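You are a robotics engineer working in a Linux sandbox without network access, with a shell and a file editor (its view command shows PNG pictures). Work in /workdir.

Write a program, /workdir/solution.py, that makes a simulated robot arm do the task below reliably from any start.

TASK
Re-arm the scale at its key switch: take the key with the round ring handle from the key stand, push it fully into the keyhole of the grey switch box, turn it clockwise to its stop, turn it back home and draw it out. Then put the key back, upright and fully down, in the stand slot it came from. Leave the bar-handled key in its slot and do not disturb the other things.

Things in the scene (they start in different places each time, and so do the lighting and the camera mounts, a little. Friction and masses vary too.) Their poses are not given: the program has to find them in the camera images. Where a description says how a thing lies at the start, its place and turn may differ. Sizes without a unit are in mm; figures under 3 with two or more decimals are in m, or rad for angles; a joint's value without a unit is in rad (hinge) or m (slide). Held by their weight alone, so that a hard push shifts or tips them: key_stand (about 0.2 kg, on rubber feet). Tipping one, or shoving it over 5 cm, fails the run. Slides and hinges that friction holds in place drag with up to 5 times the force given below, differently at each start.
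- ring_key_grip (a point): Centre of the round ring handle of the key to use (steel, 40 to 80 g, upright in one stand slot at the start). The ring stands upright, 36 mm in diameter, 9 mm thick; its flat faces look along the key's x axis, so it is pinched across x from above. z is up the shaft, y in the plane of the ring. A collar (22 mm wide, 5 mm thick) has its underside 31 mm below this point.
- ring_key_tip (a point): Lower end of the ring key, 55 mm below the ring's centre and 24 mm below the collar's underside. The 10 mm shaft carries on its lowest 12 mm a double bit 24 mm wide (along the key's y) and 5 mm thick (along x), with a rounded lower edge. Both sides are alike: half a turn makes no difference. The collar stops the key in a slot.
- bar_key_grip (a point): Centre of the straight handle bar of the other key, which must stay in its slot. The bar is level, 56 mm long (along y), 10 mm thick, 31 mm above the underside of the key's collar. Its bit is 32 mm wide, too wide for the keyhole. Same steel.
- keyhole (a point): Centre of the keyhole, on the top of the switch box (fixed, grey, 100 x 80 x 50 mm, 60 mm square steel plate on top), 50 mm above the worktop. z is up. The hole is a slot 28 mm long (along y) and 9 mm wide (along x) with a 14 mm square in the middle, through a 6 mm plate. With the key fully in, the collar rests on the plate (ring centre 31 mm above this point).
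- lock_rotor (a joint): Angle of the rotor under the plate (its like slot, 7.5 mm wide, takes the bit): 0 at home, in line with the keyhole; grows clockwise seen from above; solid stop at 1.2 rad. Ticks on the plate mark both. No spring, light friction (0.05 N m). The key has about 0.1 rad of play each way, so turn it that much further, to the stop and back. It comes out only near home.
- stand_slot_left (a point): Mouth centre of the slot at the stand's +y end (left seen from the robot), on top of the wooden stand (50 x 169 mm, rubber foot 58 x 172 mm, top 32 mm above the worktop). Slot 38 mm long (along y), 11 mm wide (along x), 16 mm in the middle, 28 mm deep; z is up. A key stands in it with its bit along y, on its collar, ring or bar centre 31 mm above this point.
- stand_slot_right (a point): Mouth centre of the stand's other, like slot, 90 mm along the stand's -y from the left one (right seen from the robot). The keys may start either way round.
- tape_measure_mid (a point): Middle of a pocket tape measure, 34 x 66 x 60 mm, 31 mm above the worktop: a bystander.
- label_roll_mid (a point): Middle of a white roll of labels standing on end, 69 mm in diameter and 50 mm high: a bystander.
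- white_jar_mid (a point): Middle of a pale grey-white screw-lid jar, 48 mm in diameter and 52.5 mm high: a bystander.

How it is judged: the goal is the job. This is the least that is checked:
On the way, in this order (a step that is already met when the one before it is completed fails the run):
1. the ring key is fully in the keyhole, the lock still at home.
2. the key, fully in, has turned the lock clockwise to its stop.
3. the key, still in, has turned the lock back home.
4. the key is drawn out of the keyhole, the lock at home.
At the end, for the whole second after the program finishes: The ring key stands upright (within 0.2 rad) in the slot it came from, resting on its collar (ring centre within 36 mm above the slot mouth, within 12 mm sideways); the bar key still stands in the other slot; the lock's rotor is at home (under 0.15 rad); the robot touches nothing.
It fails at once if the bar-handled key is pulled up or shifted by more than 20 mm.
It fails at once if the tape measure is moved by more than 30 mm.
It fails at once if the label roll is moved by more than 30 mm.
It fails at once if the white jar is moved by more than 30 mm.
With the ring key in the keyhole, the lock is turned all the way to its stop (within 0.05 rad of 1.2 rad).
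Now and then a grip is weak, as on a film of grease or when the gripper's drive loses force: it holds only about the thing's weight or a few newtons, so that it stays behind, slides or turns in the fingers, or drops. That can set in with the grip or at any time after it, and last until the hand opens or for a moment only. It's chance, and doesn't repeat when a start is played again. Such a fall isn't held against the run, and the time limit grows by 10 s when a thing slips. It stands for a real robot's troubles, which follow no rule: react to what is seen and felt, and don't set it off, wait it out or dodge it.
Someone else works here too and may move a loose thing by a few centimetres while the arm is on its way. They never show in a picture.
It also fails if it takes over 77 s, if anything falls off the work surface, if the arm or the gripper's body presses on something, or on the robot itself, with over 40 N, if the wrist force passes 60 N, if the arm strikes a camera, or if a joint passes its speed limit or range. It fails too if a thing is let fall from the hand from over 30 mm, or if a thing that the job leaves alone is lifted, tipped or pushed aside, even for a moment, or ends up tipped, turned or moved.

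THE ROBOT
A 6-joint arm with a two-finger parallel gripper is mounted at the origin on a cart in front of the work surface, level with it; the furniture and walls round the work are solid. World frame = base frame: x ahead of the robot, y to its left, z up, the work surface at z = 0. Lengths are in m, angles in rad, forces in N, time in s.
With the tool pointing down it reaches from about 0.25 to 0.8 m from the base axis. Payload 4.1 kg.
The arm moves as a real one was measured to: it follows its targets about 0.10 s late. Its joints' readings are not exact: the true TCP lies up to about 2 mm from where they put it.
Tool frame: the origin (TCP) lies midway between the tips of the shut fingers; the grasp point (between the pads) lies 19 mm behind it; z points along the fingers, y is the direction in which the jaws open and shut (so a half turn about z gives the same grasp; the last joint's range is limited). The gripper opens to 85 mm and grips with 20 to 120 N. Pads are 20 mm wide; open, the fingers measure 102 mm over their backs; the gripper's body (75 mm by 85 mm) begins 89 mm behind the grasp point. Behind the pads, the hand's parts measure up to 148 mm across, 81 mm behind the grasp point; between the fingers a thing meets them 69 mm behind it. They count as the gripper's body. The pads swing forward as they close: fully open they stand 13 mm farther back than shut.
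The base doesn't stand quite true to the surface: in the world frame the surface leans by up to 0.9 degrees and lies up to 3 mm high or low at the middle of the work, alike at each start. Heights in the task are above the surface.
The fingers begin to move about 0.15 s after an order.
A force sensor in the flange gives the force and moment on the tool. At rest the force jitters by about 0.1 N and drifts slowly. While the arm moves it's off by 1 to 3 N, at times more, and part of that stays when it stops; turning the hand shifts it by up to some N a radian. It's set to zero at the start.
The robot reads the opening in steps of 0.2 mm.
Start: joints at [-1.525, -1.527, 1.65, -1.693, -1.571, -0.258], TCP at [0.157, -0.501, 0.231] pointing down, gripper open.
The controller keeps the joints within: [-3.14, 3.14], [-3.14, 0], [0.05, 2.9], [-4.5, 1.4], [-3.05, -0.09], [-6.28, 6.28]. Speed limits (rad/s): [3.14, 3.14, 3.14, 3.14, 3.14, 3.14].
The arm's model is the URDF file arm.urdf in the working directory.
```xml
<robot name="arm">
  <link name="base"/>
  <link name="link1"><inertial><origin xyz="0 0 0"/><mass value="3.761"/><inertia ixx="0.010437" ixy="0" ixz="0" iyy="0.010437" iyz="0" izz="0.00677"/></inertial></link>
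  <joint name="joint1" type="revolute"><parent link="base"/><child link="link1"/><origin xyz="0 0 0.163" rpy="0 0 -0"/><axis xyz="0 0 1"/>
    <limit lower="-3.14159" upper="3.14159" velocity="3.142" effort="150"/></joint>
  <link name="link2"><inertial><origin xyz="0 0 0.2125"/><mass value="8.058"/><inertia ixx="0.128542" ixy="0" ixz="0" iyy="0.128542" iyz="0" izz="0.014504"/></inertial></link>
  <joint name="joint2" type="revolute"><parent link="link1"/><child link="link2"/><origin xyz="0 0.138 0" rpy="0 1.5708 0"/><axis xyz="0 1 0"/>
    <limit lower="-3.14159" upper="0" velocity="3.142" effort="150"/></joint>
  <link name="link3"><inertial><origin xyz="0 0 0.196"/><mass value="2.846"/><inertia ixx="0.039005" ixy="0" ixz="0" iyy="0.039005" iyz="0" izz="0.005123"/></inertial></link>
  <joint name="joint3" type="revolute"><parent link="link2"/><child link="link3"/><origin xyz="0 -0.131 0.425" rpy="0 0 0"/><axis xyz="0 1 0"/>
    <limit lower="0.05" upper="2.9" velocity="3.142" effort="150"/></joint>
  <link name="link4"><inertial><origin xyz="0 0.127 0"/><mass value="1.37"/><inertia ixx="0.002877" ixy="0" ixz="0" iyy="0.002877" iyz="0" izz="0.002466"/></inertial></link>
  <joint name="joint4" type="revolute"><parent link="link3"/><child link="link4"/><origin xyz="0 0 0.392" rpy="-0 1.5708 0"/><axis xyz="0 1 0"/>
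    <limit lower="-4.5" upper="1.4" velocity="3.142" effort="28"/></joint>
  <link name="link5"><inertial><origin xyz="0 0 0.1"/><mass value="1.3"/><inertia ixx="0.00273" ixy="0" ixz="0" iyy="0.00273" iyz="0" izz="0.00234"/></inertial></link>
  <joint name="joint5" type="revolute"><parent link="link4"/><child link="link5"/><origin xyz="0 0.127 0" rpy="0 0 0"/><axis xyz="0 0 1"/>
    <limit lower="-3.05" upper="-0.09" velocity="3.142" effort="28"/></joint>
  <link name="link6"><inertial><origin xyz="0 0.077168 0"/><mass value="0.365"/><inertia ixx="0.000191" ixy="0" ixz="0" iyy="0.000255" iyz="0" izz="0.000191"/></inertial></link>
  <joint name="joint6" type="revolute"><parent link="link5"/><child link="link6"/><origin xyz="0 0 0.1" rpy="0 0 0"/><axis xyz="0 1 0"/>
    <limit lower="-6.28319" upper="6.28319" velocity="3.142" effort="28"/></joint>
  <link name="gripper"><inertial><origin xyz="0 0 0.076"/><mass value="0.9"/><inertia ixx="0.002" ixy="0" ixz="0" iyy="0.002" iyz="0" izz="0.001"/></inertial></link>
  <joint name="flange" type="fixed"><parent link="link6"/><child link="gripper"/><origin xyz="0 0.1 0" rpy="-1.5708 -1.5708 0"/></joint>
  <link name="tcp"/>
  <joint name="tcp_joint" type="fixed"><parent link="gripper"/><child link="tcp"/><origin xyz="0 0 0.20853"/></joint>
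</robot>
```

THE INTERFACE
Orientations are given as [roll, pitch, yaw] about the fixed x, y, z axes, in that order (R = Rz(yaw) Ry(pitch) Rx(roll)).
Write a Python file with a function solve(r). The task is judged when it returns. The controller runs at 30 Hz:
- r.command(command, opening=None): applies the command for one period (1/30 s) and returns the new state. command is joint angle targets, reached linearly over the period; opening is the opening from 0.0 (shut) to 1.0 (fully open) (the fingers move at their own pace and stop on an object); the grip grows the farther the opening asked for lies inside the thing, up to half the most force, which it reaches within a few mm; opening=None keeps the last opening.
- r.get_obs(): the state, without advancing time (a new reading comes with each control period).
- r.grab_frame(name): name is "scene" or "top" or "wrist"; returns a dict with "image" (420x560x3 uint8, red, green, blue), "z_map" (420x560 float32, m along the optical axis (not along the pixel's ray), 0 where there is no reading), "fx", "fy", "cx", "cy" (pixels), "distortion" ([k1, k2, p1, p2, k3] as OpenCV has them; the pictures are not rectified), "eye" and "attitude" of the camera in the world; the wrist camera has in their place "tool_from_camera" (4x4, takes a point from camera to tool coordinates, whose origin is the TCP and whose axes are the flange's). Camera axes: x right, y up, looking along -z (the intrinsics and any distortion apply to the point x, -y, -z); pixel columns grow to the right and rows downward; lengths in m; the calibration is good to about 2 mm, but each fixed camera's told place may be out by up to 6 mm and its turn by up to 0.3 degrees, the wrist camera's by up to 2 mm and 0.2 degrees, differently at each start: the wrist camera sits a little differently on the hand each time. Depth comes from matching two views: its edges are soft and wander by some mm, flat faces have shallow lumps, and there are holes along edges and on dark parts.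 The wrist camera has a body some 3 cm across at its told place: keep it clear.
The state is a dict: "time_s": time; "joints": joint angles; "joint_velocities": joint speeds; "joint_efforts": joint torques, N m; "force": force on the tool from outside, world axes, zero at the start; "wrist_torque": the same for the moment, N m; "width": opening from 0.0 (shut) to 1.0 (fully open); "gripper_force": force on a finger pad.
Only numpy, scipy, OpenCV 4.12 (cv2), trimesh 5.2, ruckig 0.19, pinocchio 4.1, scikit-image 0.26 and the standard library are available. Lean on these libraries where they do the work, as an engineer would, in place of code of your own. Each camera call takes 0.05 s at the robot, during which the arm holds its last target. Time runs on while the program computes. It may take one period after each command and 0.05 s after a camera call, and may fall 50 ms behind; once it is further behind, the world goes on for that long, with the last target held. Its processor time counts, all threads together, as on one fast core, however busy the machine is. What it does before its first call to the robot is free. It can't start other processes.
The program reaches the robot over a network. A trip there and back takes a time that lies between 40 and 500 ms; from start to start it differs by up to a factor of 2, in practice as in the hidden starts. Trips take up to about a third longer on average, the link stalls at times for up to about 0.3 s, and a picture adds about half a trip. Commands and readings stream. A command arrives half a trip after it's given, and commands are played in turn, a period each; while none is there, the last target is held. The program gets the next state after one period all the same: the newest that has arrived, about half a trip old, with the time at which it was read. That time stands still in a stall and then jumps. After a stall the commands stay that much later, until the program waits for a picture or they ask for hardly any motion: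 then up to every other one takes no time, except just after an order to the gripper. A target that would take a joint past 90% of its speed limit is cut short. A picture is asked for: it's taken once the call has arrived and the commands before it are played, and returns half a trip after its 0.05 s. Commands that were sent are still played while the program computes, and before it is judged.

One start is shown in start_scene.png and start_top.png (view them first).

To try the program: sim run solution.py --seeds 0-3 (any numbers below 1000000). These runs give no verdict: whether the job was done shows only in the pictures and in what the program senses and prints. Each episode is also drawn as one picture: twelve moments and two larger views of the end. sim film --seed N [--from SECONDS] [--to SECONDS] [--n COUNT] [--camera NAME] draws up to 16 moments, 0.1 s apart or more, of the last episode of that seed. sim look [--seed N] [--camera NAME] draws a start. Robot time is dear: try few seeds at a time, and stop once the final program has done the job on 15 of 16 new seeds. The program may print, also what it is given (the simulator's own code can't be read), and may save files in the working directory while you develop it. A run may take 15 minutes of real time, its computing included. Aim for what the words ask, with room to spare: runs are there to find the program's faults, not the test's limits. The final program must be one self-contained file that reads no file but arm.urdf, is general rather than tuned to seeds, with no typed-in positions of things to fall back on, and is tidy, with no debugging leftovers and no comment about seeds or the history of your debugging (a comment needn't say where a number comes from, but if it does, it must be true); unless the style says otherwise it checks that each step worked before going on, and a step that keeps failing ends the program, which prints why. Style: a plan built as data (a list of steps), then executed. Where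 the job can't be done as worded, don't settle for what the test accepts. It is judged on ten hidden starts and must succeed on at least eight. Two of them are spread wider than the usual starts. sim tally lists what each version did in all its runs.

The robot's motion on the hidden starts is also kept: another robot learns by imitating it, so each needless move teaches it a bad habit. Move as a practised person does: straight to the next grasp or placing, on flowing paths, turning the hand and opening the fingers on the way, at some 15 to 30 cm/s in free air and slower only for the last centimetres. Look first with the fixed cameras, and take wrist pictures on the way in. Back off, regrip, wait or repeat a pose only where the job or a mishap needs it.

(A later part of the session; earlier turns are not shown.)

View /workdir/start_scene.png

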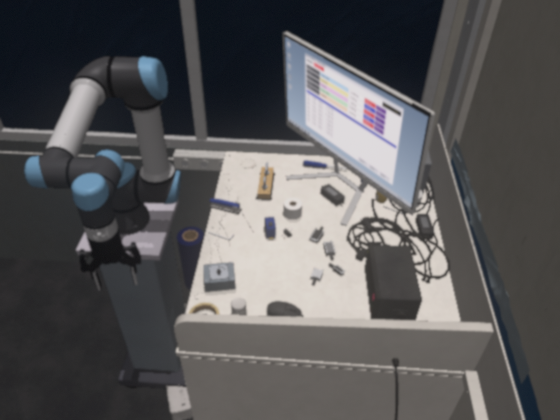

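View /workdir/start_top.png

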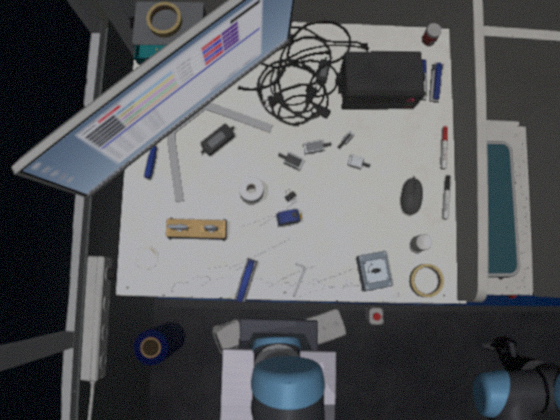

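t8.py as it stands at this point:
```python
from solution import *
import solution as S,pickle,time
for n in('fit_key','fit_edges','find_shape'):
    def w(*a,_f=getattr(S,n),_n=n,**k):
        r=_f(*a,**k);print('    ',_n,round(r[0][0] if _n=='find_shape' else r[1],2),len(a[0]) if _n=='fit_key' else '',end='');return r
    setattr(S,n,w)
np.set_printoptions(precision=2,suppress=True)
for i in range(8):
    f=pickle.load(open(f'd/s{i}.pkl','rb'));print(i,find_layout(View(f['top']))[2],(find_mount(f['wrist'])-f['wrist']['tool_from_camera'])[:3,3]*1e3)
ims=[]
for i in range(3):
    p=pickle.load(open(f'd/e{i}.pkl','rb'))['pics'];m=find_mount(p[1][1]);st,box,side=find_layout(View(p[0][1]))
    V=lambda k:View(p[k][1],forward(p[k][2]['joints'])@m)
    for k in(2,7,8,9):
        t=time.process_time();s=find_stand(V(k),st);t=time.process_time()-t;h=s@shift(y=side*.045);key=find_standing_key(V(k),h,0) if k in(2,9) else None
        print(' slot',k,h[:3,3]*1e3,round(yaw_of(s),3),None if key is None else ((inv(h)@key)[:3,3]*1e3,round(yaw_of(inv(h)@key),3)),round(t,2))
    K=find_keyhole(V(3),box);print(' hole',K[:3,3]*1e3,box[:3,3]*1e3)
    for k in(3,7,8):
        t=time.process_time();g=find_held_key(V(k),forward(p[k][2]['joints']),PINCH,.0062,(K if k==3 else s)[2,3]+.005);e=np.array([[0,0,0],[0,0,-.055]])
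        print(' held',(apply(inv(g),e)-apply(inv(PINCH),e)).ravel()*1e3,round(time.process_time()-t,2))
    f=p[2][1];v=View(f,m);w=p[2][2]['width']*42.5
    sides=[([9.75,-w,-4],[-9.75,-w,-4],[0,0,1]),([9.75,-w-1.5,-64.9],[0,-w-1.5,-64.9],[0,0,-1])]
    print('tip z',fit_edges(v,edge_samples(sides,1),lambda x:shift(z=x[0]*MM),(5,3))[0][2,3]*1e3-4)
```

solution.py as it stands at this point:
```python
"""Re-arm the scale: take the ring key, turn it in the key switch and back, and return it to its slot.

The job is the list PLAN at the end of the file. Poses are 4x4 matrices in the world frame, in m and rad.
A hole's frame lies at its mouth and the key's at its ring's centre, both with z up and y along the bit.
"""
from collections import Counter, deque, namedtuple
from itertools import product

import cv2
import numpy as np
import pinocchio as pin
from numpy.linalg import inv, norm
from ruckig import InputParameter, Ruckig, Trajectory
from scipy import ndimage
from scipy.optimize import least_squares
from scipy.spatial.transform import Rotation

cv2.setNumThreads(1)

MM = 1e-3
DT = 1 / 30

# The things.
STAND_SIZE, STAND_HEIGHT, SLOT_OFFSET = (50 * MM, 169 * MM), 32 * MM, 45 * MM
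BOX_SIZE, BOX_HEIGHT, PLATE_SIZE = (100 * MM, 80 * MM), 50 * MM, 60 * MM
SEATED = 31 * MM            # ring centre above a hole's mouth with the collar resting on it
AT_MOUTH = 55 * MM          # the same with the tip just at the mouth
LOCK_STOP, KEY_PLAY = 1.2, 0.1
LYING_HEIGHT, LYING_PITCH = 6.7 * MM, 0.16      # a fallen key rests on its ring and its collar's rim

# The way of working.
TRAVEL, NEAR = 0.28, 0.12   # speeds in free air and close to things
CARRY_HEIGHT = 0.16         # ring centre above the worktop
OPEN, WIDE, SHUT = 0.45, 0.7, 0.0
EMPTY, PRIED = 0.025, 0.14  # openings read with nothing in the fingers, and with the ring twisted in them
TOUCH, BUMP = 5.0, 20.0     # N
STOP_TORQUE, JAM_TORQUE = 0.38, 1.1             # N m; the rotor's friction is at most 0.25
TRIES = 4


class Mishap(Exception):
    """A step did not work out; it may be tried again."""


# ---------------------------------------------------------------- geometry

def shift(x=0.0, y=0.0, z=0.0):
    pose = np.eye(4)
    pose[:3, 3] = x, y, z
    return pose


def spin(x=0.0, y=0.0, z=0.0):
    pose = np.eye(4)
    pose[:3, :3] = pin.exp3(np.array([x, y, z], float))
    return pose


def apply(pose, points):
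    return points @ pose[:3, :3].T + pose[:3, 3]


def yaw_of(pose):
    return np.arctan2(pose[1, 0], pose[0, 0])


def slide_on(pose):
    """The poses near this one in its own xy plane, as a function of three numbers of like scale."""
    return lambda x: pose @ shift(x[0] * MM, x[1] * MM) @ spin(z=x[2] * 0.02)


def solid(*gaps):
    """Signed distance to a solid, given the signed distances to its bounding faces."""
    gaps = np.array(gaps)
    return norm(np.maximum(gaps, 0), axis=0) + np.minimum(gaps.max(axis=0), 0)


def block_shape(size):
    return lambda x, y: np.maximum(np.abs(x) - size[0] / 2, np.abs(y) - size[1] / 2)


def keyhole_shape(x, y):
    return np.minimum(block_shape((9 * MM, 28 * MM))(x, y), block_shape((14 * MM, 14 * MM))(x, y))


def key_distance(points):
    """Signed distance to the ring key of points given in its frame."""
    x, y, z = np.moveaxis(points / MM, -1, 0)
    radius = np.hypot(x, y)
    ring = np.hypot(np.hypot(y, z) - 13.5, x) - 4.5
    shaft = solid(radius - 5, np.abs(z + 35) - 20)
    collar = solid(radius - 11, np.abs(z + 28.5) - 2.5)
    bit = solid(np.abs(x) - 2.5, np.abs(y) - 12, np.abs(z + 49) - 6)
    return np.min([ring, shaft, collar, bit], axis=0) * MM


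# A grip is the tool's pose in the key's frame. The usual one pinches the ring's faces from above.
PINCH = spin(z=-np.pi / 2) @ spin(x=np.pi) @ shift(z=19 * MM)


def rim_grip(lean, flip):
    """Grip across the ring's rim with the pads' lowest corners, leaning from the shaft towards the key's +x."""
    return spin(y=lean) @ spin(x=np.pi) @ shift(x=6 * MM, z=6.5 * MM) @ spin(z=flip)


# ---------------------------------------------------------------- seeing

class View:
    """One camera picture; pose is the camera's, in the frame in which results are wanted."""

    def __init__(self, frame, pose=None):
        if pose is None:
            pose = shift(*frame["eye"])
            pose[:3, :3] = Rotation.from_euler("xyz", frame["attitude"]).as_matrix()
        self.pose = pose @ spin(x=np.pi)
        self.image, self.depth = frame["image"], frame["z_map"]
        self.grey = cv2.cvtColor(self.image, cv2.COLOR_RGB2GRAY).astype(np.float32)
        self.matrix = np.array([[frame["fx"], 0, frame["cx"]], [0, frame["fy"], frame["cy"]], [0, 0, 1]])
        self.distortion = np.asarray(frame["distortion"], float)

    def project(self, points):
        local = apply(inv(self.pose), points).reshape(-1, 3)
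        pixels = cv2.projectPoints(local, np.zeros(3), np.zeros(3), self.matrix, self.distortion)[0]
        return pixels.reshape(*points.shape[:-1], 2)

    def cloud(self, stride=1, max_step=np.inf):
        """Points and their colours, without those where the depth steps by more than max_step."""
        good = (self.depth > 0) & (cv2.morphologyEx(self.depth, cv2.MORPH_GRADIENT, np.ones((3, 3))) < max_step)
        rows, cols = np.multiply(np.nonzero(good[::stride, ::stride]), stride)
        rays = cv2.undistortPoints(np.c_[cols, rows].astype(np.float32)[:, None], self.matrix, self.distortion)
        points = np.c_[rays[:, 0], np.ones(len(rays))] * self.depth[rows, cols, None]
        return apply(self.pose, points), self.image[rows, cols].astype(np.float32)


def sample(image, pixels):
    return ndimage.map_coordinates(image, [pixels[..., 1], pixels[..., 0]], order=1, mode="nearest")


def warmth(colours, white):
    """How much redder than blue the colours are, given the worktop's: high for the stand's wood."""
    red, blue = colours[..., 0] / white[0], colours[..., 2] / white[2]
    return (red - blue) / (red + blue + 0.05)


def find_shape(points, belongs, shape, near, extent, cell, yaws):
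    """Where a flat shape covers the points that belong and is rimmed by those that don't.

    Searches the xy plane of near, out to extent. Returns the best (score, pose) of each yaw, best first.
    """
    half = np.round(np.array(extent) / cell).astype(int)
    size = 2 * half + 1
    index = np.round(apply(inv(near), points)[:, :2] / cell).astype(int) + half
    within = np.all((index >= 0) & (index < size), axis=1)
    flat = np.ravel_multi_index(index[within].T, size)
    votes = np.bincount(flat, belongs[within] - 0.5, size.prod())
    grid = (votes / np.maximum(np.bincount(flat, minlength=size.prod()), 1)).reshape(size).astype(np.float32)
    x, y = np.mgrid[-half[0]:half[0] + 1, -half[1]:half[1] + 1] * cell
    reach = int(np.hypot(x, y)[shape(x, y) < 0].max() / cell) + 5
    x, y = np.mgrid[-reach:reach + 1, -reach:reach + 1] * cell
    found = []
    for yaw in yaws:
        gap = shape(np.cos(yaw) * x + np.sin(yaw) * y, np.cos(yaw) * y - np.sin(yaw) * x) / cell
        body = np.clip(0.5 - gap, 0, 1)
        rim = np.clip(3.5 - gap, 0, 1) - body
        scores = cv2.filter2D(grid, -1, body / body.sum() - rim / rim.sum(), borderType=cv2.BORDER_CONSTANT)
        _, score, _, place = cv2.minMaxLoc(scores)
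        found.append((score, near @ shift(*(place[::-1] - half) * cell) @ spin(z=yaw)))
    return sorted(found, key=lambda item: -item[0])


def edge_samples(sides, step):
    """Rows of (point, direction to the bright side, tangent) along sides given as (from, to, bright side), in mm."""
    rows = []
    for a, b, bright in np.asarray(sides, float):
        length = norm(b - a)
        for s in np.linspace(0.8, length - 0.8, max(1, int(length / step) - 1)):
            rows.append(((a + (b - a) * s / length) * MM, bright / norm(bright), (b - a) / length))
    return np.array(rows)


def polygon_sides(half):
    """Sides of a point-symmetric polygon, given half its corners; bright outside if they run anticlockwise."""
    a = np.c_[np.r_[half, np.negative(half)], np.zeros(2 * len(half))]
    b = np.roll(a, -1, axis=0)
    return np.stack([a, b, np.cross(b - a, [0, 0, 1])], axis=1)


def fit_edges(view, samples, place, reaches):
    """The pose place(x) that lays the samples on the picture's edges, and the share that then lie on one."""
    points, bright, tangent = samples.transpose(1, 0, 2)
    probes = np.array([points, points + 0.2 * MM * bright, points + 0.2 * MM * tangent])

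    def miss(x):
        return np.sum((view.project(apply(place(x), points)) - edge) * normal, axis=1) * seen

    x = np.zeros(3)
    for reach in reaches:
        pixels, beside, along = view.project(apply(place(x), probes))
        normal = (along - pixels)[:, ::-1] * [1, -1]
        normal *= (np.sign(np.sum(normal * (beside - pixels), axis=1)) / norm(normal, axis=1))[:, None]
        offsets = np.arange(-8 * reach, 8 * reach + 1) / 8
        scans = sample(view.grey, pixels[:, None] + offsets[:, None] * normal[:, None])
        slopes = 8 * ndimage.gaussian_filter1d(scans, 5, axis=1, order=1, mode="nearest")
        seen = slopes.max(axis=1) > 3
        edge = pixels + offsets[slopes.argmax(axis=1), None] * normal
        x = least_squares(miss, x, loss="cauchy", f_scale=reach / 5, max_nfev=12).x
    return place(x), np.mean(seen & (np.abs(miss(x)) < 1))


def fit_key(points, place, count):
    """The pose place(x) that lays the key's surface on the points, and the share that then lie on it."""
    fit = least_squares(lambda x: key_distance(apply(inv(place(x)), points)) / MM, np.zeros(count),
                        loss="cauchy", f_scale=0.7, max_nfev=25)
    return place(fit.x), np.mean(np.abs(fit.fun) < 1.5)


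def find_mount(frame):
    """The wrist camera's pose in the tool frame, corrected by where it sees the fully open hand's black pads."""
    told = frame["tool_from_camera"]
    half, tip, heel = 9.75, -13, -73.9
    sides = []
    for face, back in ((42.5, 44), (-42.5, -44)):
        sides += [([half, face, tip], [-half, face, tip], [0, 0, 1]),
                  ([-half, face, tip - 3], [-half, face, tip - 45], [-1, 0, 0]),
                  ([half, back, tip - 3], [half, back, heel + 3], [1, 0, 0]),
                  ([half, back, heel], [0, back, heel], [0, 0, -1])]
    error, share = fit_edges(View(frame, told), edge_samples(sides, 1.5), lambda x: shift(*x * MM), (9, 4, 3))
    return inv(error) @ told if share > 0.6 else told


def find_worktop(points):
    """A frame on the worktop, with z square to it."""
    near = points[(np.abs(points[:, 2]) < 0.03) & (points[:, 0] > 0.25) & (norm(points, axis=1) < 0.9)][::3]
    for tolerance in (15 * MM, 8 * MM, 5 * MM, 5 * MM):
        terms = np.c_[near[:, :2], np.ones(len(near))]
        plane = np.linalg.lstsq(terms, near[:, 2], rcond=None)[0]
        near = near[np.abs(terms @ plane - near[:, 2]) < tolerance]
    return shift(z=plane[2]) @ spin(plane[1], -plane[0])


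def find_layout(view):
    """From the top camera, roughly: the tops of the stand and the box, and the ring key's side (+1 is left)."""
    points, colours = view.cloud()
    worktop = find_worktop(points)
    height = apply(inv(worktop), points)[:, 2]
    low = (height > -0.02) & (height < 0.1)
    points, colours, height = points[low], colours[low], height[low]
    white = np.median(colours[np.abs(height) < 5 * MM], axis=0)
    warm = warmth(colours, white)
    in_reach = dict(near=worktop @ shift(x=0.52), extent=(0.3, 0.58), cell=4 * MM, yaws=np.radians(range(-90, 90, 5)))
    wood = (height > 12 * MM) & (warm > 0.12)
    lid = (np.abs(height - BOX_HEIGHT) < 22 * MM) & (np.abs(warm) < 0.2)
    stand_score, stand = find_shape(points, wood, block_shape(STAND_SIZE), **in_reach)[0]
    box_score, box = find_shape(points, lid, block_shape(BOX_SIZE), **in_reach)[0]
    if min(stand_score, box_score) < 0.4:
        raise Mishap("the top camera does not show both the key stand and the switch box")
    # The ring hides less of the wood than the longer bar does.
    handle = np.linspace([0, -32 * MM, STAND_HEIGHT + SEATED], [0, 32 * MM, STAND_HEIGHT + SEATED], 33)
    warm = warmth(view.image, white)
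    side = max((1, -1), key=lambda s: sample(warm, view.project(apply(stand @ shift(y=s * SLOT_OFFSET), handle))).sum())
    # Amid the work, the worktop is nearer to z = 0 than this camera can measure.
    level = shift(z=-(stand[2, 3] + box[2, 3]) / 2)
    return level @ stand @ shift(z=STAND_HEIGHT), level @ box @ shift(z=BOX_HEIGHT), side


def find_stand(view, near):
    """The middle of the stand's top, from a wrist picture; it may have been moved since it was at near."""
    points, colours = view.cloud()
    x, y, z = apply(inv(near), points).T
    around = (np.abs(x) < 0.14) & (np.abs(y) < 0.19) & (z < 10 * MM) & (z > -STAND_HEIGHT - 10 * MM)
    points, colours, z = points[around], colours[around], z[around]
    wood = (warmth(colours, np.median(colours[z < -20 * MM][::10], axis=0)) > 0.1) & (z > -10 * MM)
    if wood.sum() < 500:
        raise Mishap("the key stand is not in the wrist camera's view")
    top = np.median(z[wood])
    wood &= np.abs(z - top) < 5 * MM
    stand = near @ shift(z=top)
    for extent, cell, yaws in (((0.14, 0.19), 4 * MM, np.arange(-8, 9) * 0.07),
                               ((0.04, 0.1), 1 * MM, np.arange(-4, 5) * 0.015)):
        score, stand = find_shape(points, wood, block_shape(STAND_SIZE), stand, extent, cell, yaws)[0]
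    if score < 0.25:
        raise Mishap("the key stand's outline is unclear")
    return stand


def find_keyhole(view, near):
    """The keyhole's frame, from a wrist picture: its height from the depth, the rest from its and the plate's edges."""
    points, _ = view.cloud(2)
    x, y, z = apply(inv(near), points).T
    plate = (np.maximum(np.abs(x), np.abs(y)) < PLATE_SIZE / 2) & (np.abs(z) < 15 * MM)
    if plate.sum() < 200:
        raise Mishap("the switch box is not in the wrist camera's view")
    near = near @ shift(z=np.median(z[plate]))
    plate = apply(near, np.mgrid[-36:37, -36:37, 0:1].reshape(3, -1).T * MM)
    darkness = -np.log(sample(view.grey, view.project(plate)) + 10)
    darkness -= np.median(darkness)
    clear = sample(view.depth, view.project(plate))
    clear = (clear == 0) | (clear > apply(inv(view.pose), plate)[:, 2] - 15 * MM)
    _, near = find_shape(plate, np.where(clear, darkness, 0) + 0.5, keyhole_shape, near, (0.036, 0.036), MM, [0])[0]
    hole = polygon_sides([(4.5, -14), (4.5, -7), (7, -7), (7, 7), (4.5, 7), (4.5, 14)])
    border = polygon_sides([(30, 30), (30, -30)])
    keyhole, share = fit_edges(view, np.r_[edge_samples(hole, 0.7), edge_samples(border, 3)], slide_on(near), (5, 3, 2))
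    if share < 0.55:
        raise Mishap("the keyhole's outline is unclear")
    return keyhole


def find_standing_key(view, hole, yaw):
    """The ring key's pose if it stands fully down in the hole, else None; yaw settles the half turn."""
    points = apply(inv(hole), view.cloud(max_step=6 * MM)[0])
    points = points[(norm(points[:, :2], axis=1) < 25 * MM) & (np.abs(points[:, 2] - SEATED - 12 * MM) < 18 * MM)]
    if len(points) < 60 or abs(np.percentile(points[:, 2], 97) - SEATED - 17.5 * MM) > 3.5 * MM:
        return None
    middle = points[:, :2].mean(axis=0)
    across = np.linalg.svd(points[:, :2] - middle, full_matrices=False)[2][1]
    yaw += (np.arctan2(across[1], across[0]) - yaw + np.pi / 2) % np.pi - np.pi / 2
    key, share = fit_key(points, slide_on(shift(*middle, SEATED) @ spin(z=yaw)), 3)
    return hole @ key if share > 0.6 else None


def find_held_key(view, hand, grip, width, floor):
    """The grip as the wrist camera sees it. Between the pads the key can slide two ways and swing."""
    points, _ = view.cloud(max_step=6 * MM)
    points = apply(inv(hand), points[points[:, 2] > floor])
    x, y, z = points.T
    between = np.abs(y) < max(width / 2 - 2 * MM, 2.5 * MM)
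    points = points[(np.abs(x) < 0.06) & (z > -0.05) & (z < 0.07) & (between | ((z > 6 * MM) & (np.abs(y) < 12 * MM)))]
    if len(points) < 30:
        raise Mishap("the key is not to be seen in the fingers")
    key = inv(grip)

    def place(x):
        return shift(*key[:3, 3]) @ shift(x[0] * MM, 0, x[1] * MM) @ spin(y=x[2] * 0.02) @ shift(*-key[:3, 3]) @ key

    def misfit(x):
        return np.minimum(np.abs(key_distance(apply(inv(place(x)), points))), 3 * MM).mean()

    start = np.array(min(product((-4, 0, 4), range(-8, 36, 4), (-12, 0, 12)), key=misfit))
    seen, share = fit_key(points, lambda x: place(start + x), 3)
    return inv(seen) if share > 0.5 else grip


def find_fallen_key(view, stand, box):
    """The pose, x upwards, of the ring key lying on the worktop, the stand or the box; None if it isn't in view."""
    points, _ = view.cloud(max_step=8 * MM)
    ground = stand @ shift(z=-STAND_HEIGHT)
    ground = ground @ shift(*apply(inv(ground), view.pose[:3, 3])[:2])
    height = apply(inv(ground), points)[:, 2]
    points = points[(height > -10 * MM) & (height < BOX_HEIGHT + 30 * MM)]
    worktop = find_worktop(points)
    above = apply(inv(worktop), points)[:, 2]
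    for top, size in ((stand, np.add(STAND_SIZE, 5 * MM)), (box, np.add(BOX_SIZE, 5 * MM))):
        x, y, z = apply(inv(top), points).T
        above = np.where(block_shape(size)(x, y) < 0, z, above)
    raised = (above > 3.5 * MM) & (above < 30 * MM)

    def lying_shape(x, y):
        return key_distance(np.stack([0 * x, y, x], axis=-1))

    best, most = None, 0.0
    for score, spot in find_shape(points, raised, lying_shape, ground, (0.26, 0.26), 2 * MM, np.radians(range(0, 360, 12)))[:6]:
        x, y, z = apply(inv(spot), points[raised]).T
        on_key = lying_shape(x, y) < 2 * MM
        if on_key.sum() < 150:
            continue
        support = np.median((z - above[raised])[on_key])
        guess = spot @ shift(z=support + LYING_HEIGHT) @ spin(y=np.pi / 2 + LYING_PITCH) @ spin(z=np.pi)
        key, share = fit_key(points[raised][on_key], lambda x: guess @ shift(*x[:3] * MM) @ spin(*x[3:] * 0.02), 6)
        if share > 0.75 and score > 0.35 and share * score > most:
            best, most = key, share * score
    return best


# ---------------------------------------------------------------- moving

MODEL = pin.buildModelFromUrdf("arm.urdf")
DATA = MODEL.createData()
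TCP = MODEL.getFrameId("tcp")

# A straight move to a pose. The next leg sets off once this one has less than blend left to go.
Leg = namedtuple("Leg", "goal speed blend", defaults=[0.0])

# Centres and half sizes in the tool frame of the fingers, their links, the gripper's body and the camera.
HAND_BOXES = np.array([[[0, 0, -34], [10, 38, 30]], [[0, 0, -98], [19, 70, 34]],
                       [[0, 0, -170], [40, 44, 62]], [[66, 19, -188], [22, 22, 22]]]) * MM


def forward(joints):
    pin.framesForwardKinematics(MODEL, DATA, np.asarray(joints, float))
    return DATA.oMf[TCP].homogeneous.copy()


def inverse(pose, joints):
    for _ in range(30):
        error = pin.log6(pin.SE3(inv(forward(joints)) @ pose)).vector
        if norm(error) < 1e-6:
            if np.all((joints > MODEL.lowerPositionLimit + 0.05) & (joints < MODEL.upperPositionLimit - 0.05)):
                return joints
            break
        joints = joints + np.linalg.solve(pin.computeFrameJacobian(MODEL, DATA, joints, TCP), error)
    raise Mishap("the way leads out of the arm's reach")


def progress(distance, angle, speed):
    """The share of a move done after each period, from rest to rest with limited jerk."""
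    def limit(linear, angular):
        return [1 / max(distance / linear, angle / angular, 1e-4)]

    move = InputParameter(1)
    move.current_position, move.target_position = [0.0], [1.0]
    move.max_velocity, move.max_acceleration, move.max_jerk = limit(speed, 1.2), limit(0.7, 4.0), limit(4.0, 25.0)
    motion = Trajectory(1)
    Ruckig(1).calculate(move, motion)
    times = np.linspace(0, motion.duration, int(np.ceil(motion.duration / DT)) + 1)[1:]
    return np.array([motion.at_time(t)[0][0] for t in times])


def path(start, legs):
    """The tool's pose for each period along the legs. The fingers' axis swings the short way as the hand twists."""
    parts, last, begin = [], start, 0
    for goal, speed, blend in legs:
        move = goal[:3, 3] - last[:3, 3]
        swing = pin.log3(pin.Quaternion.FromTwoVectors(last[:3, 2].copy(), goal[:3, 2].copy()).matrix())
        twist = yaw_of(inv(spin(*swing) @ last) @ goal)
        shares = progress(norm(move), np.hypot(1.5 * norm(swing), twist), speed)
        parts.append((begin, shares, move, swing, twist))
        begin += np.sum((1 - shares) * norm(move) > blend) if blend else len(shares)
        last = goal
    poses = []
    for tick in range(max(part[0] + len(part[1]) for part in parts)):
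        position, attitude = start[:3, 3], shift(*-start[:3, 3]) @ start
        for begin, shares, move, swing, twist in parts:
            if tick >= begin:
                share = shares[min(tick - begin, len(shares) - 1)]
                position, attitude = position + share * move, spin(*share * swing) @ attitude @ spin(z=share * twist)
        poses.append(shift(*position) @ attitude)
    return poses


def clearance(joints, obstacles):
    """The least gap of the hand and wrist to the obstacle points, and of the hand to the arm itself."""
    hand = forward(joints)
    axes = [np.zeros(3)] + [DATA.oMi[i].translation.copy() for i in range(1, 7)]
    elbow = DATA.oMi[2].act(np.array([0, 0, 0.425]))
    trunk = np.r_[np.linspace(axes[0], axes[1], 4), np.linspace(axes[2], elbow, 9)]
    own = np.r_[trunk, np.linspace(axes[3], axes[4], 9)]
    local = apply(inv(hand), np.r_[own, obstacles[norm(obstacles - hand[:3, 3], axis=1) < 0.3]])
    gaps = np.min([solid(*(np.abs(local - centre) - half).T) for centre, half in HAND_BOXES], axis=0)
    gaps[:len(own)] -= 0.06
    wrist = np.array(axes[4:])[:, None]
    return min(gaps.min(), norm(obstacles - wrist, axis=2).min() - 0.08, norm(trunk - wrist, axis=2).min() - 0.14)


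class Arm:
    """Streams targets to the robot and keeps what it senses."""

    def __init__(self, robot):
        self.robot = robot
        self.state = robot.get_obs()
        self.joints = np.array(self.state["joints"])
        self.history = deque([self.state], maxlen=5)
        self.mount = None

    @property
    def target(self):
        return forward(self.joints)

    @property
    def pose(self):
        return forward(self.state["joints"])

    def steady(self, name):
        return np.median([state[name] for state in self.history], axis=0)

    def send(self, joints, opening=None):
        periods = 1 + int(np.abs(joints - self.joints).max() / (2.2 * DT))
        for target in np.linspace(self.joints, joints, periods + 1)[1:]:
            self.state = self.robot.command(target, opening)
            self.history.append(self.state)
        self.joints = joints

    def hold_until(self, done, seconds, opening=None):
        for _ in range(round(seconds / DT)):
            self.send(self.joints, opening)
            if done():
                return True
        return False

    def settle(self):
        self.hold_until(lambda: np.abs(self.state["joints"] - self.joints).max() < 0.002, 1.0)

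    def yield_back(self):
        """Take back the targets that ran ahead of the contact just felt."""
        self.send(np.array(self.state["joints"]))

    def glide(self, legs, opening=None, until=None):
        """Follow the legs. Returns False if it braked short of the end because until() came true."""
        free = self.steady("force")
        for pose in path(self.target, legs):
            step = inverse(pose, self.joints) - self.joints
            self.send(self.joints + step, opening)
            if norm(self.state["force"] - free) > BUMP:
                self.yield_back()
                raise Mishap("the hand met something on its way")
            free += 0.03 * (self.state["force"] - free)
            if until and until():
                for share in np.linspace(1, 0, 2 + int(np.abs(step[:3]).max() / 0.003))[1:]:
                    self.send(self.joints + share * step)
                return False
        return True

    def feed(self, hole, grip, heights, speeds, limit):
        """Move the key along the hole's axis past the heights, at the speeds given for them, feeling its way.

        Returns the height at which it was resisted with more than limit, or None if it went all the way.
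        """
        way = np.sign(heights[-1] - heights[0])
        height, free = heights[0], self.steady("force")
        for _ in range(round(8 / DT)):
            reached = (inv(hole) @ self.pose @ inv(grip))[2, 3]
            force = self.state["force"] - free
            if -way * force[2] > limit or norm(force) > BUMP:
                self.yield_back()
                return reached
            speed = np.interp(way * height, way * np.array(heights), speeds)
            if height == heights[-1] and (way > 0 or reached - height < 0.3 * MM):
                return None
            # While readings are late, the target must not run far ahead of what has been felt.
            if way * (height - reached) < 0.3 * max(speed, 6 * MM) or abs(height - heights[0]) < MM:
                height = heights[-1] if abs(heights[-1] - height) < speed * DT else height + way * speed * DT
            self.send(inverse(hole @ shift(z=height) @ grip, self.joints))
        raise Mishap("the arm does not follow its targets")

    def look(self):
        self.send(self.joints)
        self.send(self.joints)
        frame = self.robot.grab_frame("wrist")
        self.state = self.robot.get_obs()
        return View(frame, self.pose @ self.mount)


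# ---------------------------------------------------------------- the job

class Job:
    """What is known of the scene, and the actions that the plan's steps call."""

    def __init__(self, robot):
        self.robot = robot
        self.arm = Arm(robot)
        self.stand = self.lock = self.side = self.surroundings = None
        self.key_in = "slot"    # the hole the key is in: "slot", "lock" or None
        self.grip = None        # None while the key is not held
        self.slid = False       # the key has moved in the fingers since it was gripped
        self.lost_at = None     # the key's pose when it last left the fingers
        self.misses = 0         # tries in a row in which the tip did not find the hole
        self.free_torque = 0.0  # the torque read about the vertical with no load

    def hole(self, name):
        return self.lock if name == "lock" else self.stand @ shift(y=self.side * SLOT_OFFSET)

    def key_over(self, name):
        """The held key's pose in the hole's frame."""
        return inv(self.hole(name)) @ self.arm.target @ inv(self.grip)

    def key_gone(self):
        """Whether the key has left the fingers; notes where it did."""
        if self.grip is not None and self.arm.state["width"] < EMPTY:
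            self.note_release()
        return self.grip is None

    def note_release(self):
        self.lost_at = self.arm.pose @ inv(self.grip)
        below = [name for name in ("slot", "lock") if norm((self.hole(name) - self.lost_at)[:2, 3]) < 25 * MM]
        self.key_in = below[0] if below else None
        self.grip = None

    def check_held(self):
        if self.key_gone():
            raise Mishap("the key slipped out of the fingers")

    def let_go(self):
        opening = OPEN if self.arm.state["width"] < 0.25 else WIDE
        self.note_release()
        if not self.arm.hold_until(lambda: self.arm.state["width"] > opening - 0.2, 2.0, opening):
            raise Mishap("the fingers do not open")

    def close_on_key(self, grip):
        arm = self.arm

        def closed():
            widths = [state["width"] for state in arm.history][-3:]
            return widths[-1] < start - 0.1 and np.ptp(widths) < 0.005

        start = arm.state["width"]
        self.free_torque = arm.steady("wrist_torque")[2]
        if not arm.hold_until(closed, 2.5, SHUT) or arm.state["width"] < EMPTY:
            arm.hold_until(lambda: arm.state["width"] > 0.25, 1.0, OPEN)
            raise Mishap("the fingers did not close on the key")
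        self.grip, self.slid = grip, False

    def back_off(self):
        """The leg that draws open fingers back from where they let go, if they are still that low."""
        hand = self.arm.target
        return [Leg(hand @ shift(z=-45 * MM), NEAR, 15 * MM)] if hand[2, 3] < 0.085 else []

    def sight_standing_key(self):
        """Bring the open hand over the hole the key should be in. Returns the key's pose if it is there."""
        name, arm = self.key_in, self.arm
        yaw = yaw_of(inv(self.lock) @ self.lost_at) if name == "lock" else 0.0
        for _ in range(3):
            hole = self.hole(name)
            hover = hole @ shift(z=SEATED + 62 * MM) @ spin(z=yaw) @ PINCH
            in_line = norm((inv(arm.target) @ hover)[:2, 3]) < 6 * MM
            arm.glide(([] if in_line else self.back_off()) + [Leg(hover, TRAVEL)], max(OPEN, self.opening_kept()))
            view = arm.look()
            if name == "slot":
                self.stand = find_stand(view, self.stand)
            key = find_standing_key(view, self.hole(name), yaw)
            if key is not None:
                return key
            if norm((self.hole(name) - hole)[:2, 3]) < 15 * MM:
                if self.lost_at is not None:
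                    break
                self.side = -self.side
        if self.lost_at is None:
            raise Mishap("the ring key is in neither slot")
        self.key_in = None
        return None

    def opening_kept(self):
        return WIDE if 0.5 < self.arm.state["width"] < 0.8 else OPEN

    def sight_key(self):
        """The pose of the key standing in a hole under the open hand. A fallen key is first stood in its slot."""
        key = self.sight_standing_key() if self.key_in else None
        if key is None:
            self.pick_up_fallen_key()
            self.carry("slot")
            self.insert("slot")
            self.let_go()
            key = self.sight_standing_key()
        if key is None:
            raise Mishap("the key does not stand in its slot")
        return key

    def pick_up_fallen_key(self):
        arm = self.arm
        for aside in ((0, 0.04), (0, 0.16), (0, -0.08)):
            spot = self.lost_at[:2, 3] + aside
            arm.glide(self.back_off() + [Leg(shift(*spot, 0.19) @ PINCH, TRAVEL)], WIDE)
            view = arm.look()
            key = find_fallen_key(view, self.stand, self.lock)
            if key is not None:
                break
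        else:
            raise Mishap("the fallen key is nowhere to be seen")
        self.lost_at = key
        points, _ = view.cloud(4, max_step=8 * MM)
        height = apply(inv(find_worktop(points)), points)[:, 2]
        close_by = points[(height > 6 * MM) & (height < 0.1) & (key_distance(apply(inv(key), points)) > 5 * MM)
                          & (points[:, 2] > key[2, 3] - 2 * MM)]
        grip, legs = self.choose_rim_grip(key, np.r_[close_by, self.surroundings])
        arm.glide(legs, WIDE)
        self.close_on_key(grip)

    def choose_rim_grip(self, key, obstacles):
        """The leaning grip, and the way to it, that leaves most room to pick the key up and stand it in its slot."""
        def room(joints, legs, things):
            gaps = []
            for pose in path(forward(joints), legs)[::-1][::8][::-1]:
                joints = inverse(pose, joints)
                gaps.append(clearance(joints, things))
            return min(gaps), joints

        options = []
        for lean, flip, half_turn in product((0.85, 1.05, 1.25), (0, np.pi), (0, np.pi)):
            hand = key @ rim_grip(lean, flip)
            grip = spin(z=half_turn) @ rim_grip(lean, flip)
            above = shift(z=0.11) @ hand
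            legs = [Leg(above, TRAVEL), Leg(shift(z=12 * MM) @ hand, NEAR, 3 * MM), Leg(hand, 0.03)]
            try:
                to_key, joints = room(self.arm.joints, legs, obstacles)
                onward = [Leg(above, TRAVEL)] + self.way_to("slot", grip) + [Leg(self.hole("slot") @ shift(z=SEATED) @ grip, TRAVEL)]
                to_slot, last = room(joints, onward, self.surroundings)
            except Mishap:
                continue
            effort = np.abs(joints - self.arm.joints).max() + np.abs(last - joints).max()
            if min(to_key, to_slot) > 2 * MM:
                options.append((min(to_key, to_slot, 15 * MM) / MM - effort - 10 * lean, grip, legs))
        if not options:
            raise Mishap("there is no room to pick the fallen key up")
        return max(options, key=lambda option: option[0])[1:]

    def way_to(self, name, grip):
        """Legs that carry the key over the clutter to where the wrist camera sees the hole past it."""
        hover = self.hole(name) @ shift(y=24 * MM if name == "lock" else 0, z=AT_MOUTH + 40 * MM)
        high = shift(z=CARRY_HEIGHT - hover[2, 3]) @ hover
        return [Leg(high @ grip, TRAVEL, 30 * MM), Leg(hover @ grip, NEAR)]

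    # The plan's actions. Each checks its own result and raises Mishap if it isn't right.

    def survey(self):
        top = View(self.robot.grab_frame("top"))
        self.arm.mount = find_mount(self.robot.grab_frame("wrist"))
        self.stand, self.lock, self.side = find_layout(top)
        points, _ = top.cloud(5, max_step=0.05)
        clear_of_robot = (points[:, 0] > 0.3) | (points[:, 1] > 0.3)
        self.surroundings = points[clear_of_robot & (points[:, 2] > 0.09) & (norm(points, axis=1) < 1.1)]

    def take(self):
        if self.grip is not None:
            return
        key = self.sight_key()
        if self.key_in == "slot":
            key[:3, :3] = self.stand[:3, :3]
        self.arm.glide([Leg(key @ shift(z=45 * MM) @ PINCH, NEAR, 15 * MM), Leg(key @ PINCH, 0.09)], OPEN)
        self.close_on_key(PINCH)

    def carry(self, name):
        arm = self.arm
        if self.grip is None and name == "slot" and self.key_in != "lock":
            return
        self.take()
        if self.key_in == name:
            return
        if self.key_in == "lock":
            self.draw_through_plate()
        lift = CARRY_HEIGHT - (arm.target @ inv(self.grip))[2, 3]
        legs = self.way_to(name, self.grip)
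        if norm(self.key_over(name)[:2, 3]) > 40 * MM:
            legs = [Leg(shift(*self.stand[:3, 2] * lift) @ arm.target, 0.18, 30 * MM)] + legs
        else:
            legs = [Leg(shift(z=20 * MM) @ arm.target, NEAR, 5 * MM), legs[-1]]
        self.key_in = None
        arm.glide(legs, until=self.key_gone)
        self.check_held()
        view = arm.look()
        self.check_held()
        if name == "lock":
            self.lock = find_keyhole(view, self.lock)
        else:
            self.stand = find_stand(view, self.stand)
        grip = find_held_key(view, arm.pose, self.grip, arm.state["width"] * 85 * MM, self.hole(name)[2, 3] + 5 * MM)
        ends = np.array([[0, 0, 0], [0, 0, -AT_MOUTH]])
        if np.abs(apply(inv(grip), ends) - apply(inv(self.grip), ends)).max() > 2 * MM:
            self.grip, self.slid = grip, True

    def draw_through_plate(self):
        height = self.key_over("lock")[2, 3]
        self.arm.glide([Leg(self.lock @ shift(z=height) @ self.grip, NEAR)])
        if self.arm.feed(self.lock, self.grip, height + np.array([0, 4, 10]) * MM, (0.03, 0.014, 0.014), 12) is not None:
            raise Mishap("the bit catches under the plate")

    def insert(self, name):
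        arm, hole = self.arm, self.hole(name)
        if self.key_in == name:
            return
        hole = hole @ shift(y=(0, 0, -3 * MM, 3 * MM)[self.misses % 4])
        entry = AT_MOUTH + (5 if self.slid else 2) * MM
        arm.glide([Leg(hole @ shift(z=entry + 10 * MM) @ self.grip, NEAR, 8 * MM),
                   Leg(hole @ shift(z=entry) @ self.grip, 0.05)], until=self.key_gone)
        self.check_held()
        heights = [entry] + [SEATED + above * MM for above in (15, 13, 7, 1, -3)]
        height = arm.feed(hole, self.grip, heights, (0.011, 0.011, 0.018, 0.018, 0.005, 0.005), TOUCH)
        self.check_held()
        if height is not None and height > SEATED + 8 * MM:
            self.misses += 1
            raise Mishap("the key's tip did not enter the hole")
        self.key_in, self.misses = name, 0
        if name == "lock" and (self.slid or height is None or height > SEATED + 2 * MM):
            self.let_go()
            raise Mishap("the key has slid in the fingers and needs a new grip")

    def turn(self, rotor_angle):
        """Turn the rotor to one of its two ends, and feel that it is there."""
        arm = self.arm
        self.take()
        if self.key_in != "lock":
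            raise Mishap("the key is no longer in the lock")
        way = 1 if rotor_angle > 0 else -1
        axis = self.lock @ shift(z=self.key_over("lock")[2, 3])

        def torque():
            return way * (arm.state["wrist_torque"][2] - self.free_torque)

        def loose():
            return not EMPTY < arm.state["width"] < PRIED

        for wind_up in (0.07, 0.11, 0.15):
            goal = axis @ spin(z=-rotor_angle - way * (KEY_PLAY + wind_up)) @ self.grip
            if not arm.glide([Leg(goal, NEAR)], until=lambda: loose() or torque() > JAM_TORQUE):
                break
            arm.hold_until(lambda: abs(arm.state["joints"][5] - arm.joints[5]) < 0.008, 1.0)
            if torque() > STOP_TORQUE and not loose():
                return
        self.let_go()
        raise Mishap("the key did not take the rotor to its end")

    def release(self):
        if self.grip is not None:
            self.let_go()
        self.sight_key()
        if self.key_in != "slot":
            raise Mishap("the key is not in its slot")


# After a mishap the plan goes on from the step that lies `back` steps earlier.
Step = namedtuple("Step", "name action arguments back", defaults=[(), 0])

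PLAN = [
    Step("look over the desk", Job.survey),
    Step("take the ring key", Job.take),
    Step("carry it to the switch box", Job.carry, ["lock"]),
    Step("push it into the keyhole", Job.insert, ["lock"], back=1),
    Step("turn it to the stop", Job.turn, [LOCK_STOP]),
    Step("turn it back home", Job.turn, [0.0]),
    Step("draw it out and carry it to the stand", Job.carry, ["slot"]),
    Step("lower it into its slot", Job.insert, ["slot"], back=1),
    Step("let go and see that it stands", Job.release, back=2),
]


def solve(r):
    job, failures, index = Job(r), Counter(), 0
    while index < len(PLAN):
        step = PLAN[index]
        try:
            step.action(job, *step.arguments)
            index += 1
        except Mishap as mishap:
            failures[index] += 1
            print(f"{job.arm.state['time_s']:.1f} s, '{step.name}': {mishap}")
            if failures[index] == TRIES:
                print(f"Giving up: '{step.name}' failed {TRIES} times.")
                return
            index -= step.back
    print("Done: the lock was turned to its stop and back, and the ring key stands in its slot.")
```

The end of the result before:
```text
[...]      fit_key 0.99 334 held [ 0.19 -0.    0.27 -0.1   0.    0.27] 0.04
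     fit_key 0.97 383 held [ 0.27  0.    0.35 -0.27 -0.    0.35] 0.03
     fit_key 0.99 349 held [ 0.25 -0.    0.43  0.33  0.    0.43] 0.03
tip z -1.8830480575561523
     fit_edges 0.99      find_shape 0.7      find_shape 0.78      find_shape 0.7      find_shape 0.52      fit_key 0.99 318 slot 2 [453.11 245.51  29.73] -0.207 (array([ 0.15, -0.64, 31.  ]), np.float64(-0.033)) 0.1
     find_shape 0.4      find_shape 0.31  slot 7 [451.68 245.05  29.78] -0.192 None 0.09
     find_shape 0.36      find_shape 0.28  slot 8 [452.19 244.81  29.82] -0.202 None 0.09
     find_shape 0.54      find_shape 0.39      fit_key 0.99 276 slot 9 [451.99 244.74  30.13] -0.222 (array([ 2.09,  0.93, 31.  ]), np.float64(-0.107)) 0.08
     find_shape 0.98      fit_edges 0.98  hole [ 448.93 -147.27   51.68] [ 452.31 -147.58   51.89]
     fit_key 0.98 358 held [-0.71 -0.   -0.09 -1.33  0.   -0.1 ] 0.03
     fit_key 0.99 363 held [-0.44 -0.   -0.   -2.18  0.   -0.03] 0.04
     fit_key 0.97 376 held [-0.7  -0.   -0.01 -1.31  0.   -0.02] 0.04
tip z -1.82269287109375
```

```bash
cd /workdir; python3 - <<'E'
s=open('solution.py').read()
s=s.replace("""    stand = near @ shift(z=top)
""","""    stand = near @ shift(z=top)
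    # Each point counts where its ray crosses the plane of the stand's top.
    eye = view.pose[:3, 3]
    eye_height = apply(inv(near), eye)[2]
    points = eye + (points - eye) * ((eye_height - top) / (eye_height - z))[:, None]
""").replace("z=6.5 * MM","z=5.3 * MM").replace(".max() > 2 * MM:\n            self.grip",".max() > 3 * MM:\n            self.grip").replace("height > SEATED + 2 * MM","height > SEATED + 2.5 * MM")
open('solution.py','w').write(s)
s=open('t8.py').read()
s=s.replace("range(8)","range(0)").replace("    K=find_keyhole","""        if k==7:
            T,q=fit_edges(V(k),edge_samples(polygon_sides([(5.5,-19),(5.5,-8),(8,-8),(8,8),(5.5,8),(5.5,19)]),.7),slide_on(h),(5,3,2));print('   EDGE',T[:3,3]*1e3,yaw_of(T),q)
    K=find_keyhole""").replace("for k in(3,7,8)","for k in()")
open('t8.py','w').write(s)
E
python3 t8.py
```

```text
     fit_edges 0.99      find_shape 0.7      find_shape 0.87      find_shape 0.71      find_shape 0.7      fit_key 0.95 358 slot 2 [442.49 262.46  32.9 ] 0.112 (array([ 1.84, -0.04, 31.  ]), np.float64(0.059)) 0.3
     find_shape 0.41      find_shape 0.38  slot 7 [443.51 258.55  32.95] 0.127 None 0.35
   EDGE [442.41 262.65  32.91] 0.11911978112973344 0.753731343283582
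     find_shape 0.34      find_shape 0.34  slot 8 [442.67 257.4   32.08] 0.127 None 0.41
     find_shape 0.54      find_shape 0.54      fit_key 0.97 241 slot 9 [443.   257.49  33.34] 0.112 (array([ 3.33,  6.38, 31.  ]), np.float64(-0.035)) 0.35
     find_shape 0.87      fit_edges 0.94  hole [ 409.   -165.94   55.41] [ 412.44 -167.46   52.76]
tip z -1.96588134765625
     fit_edges 1.0      find_shape 0.71      find_shape 0.79      find_shape 0.7      find_shape 0.78      fit_key 0.99 274 slot 2 [445.   276.26  30.45] -0.04 (array([ 0.31,  0.72, 31.  ]), np.float64(0.005)) 0.29
     find_shape 0.67      find_shape 0.69  slot 7 [444.39 277.28  30.37] -0.025 None 0.37
   EDGE [445.34 276.79  30.36] -0.03129530095895503 0.7835820895522388
     find_shape 0.64      find_shape 0.69  slot 8 [444.62 276.2   30.34] -0.03 None 0.37
     find_shape 0.71      find_shape 0.74      fit_key 0.99 307 slot 9 [445.62 277.2   30.43] -0.03 (array([-0.06, -0.17, 31.  ]), np.float64(0.03)) 0.4
     find_shape 0.77      fit_edges 1.0  hole [ 560.56 -129.05   50.9 ] [ 552.45 -119.63   50.84]
tip z -1.8830480575561523
     fit_edges 0.99      find_shape 0.7      find_shape 0.78      find_shape 0.7      find_shape 0.7      fit_key 0.99 318 slot 2 [453.11 245.51  29.73] -0.207 (array([ 0.15, -0.64, 31.  ]), np.float64(-0.033)) 0.3
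     find_shape 0.39      find_shape 0.38  slot 7 [451.54 244.07  29.79] -0.207 None 0.34
   EDGE [452.34 246.13  29.77] -0.2166034342282051 0.8880597014925373
     find_shape 0.35      find_shape 0.33  slot 8 [451.72 241.79  29.85] -0.217 None 0.36
     find_shape 0.51      find_shape 0.52      fit_key 0.99 276 slot 9 [450.96 240.87  30.17] -0.222 (array([ 2.25,  4.93, 31.  ]), np.float64(-0.107)) 0.37
     find_shape 0.98      fit_edges 0.98  hole [ 448.93 -147.27   51.68] [ 452.31 -147.58   51.89]
tip z -1.82269287109375
```

```bash
cd /workdir; export OMP_NUM_THREADS=1 OPENBLAS_NUM_THREADS=1; sed -i 's|body / body.sum() - rim / rim.sum()|(body - rim) / body.sum()|' solution.py; python3 t8.py
```

```text
     fit_edges 0.99      find_shape 0.57      find_shape 0.7      find_shape 0.58      find_shape 0.36      fit_key 0.95 358 slot 2 [443.   263.52  32.88] 0.127 (array([ 1.19, -1.07, 31.  ]), np.float64(0.044)) 0.14
     find_shape 0.31      find_shape 0.16 
Traceback (most recent call last):
  File "/workdir/t8.py", line 15, in <module>
    t=time.process_time();s=find_stand(V(k),st);t=time.process_time()-t;h=s@shift(y=side*.045);key=find_standing_key(V(k),h,0) if k in(2,9) else None
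                            ~~~~~~~~~~^^^^^^^^^
  File "/workdir/solution.py", line 286, in find_stand
    raise Mishap("the key stand's outline is unclear")
solution.Mishap: the key stand's outline is unclear
```

```bash
cd /workdir; export OMP_NUM_THREADS=1 OPENBLAS_NUM_THREADS=1; sed -i 's|if score < 0.25:|if score < 0.08:|; s|box_score) < 0.4:|box_score) < 0.3:|' solution.py; python3 t8.py
```

```text
     fit_edges 0.99      find_shape 0.57      find_shape 0.7      find_shape 0.58      find_shape 0.36      fit_key 0.95 358 slot 2 [443.   263.52  32.88] 0.127 (array([ 1.19, -1.07, 31.  ]), np.float64(0.044)) 0.12
     find_shape 0.31      find_shape 0.16  slot 7 [442.88 262.5   32.91] 0.127 None 0.12
   EDGE [442.41 262.65  32.91] 0.12005827154511912 0.753731343283582
     find_shape 0.27      find_shape 0.15  slot 8 [442.04 261.35  32.04] 0.127 None 0.12
     find_shape 0.45      find_shape 0.3      fit_key 0.97 241 slot 9 [442.56 262.44  33.29] 0.142 (array([ 3.24,  1.32, 31.  ]), np.float64(-0.065)) 0.13
     find_shape 0.86      fit_edges 0.94  hole [ 409.   -165.94   55.41] [ 412.44 -167.46   52.76]
tip z -1.96588134765625
     fit_edges 1.0      find_shape 0.58      find_shape 0.64      find_shape 0.57      find_shape 0.38      fit_key 0.99 274 slot 2 [445.   276.26  30.45] -0.04 (array([ 0.31,  0.72, 31.  ]), np.float64(0.005)) 0.13
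     find_shape 0.54      find_shape 0.35  slot 7 [446.14 278.18  30.34] -0.04 None 0.13
   EDGE [445.34 276.79  30.36] -0.031577301530823755 0.7835820895522388
     find_shape 0.52      find_shape 0.34  slot 8 [446.07 277.18  30.32] -0.04 None 0.15
     find_shape 0.57      find_shape 0.37      fit_key 0.99 307 slot 9 [444.62 277.2   30.44] -0.03 (array([ 0.94, -0.14, 31.  ]), np.float64(0.03)) 0.14
     find_shape 0.77      fit_edges 1.0  hole [ 560.56 -129.05   50.9 ] [ 552.45 -119.63   50.84]
tip z -1.8830480575561523
     fit_edges 0.99      find_shape 0.59      find_shape 0.65      find_shape 0.57      find_shape 0.37      fit_key 0.99 318 slot 2 [453.11 245.51  29.73] -0.207 (array([ 0.15, -0.64, 31.  ]), np.float64(-0.033)) 0.16
     find_shape 0.31      find_shape 0.19  slot 7 [452.   244.99  29.78] -0.207 None 0.15
   EDGE [452.34 246.13  29.77] -0.21656254442285255 0.8880597014925373
     find_shape 0.27      find_shape 0.16  slot 8 [452.5  244.69  29.82] -0.217 None 0.12
     find_shape 0.42      find_shape 0.28      fit_key 0.99 276 slot 9 [452.65 244.59  30.13] -0.207 (array([ 1.43,  0.91, 31.  ]), np.float64(-0.122)) 0.15
     find_shape 0.99      fit_edges 0.98  hole [ 448.93 -147.27   51.68] [ 452.31 -147.58   51.89]
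tip z -1.82269287109375
```

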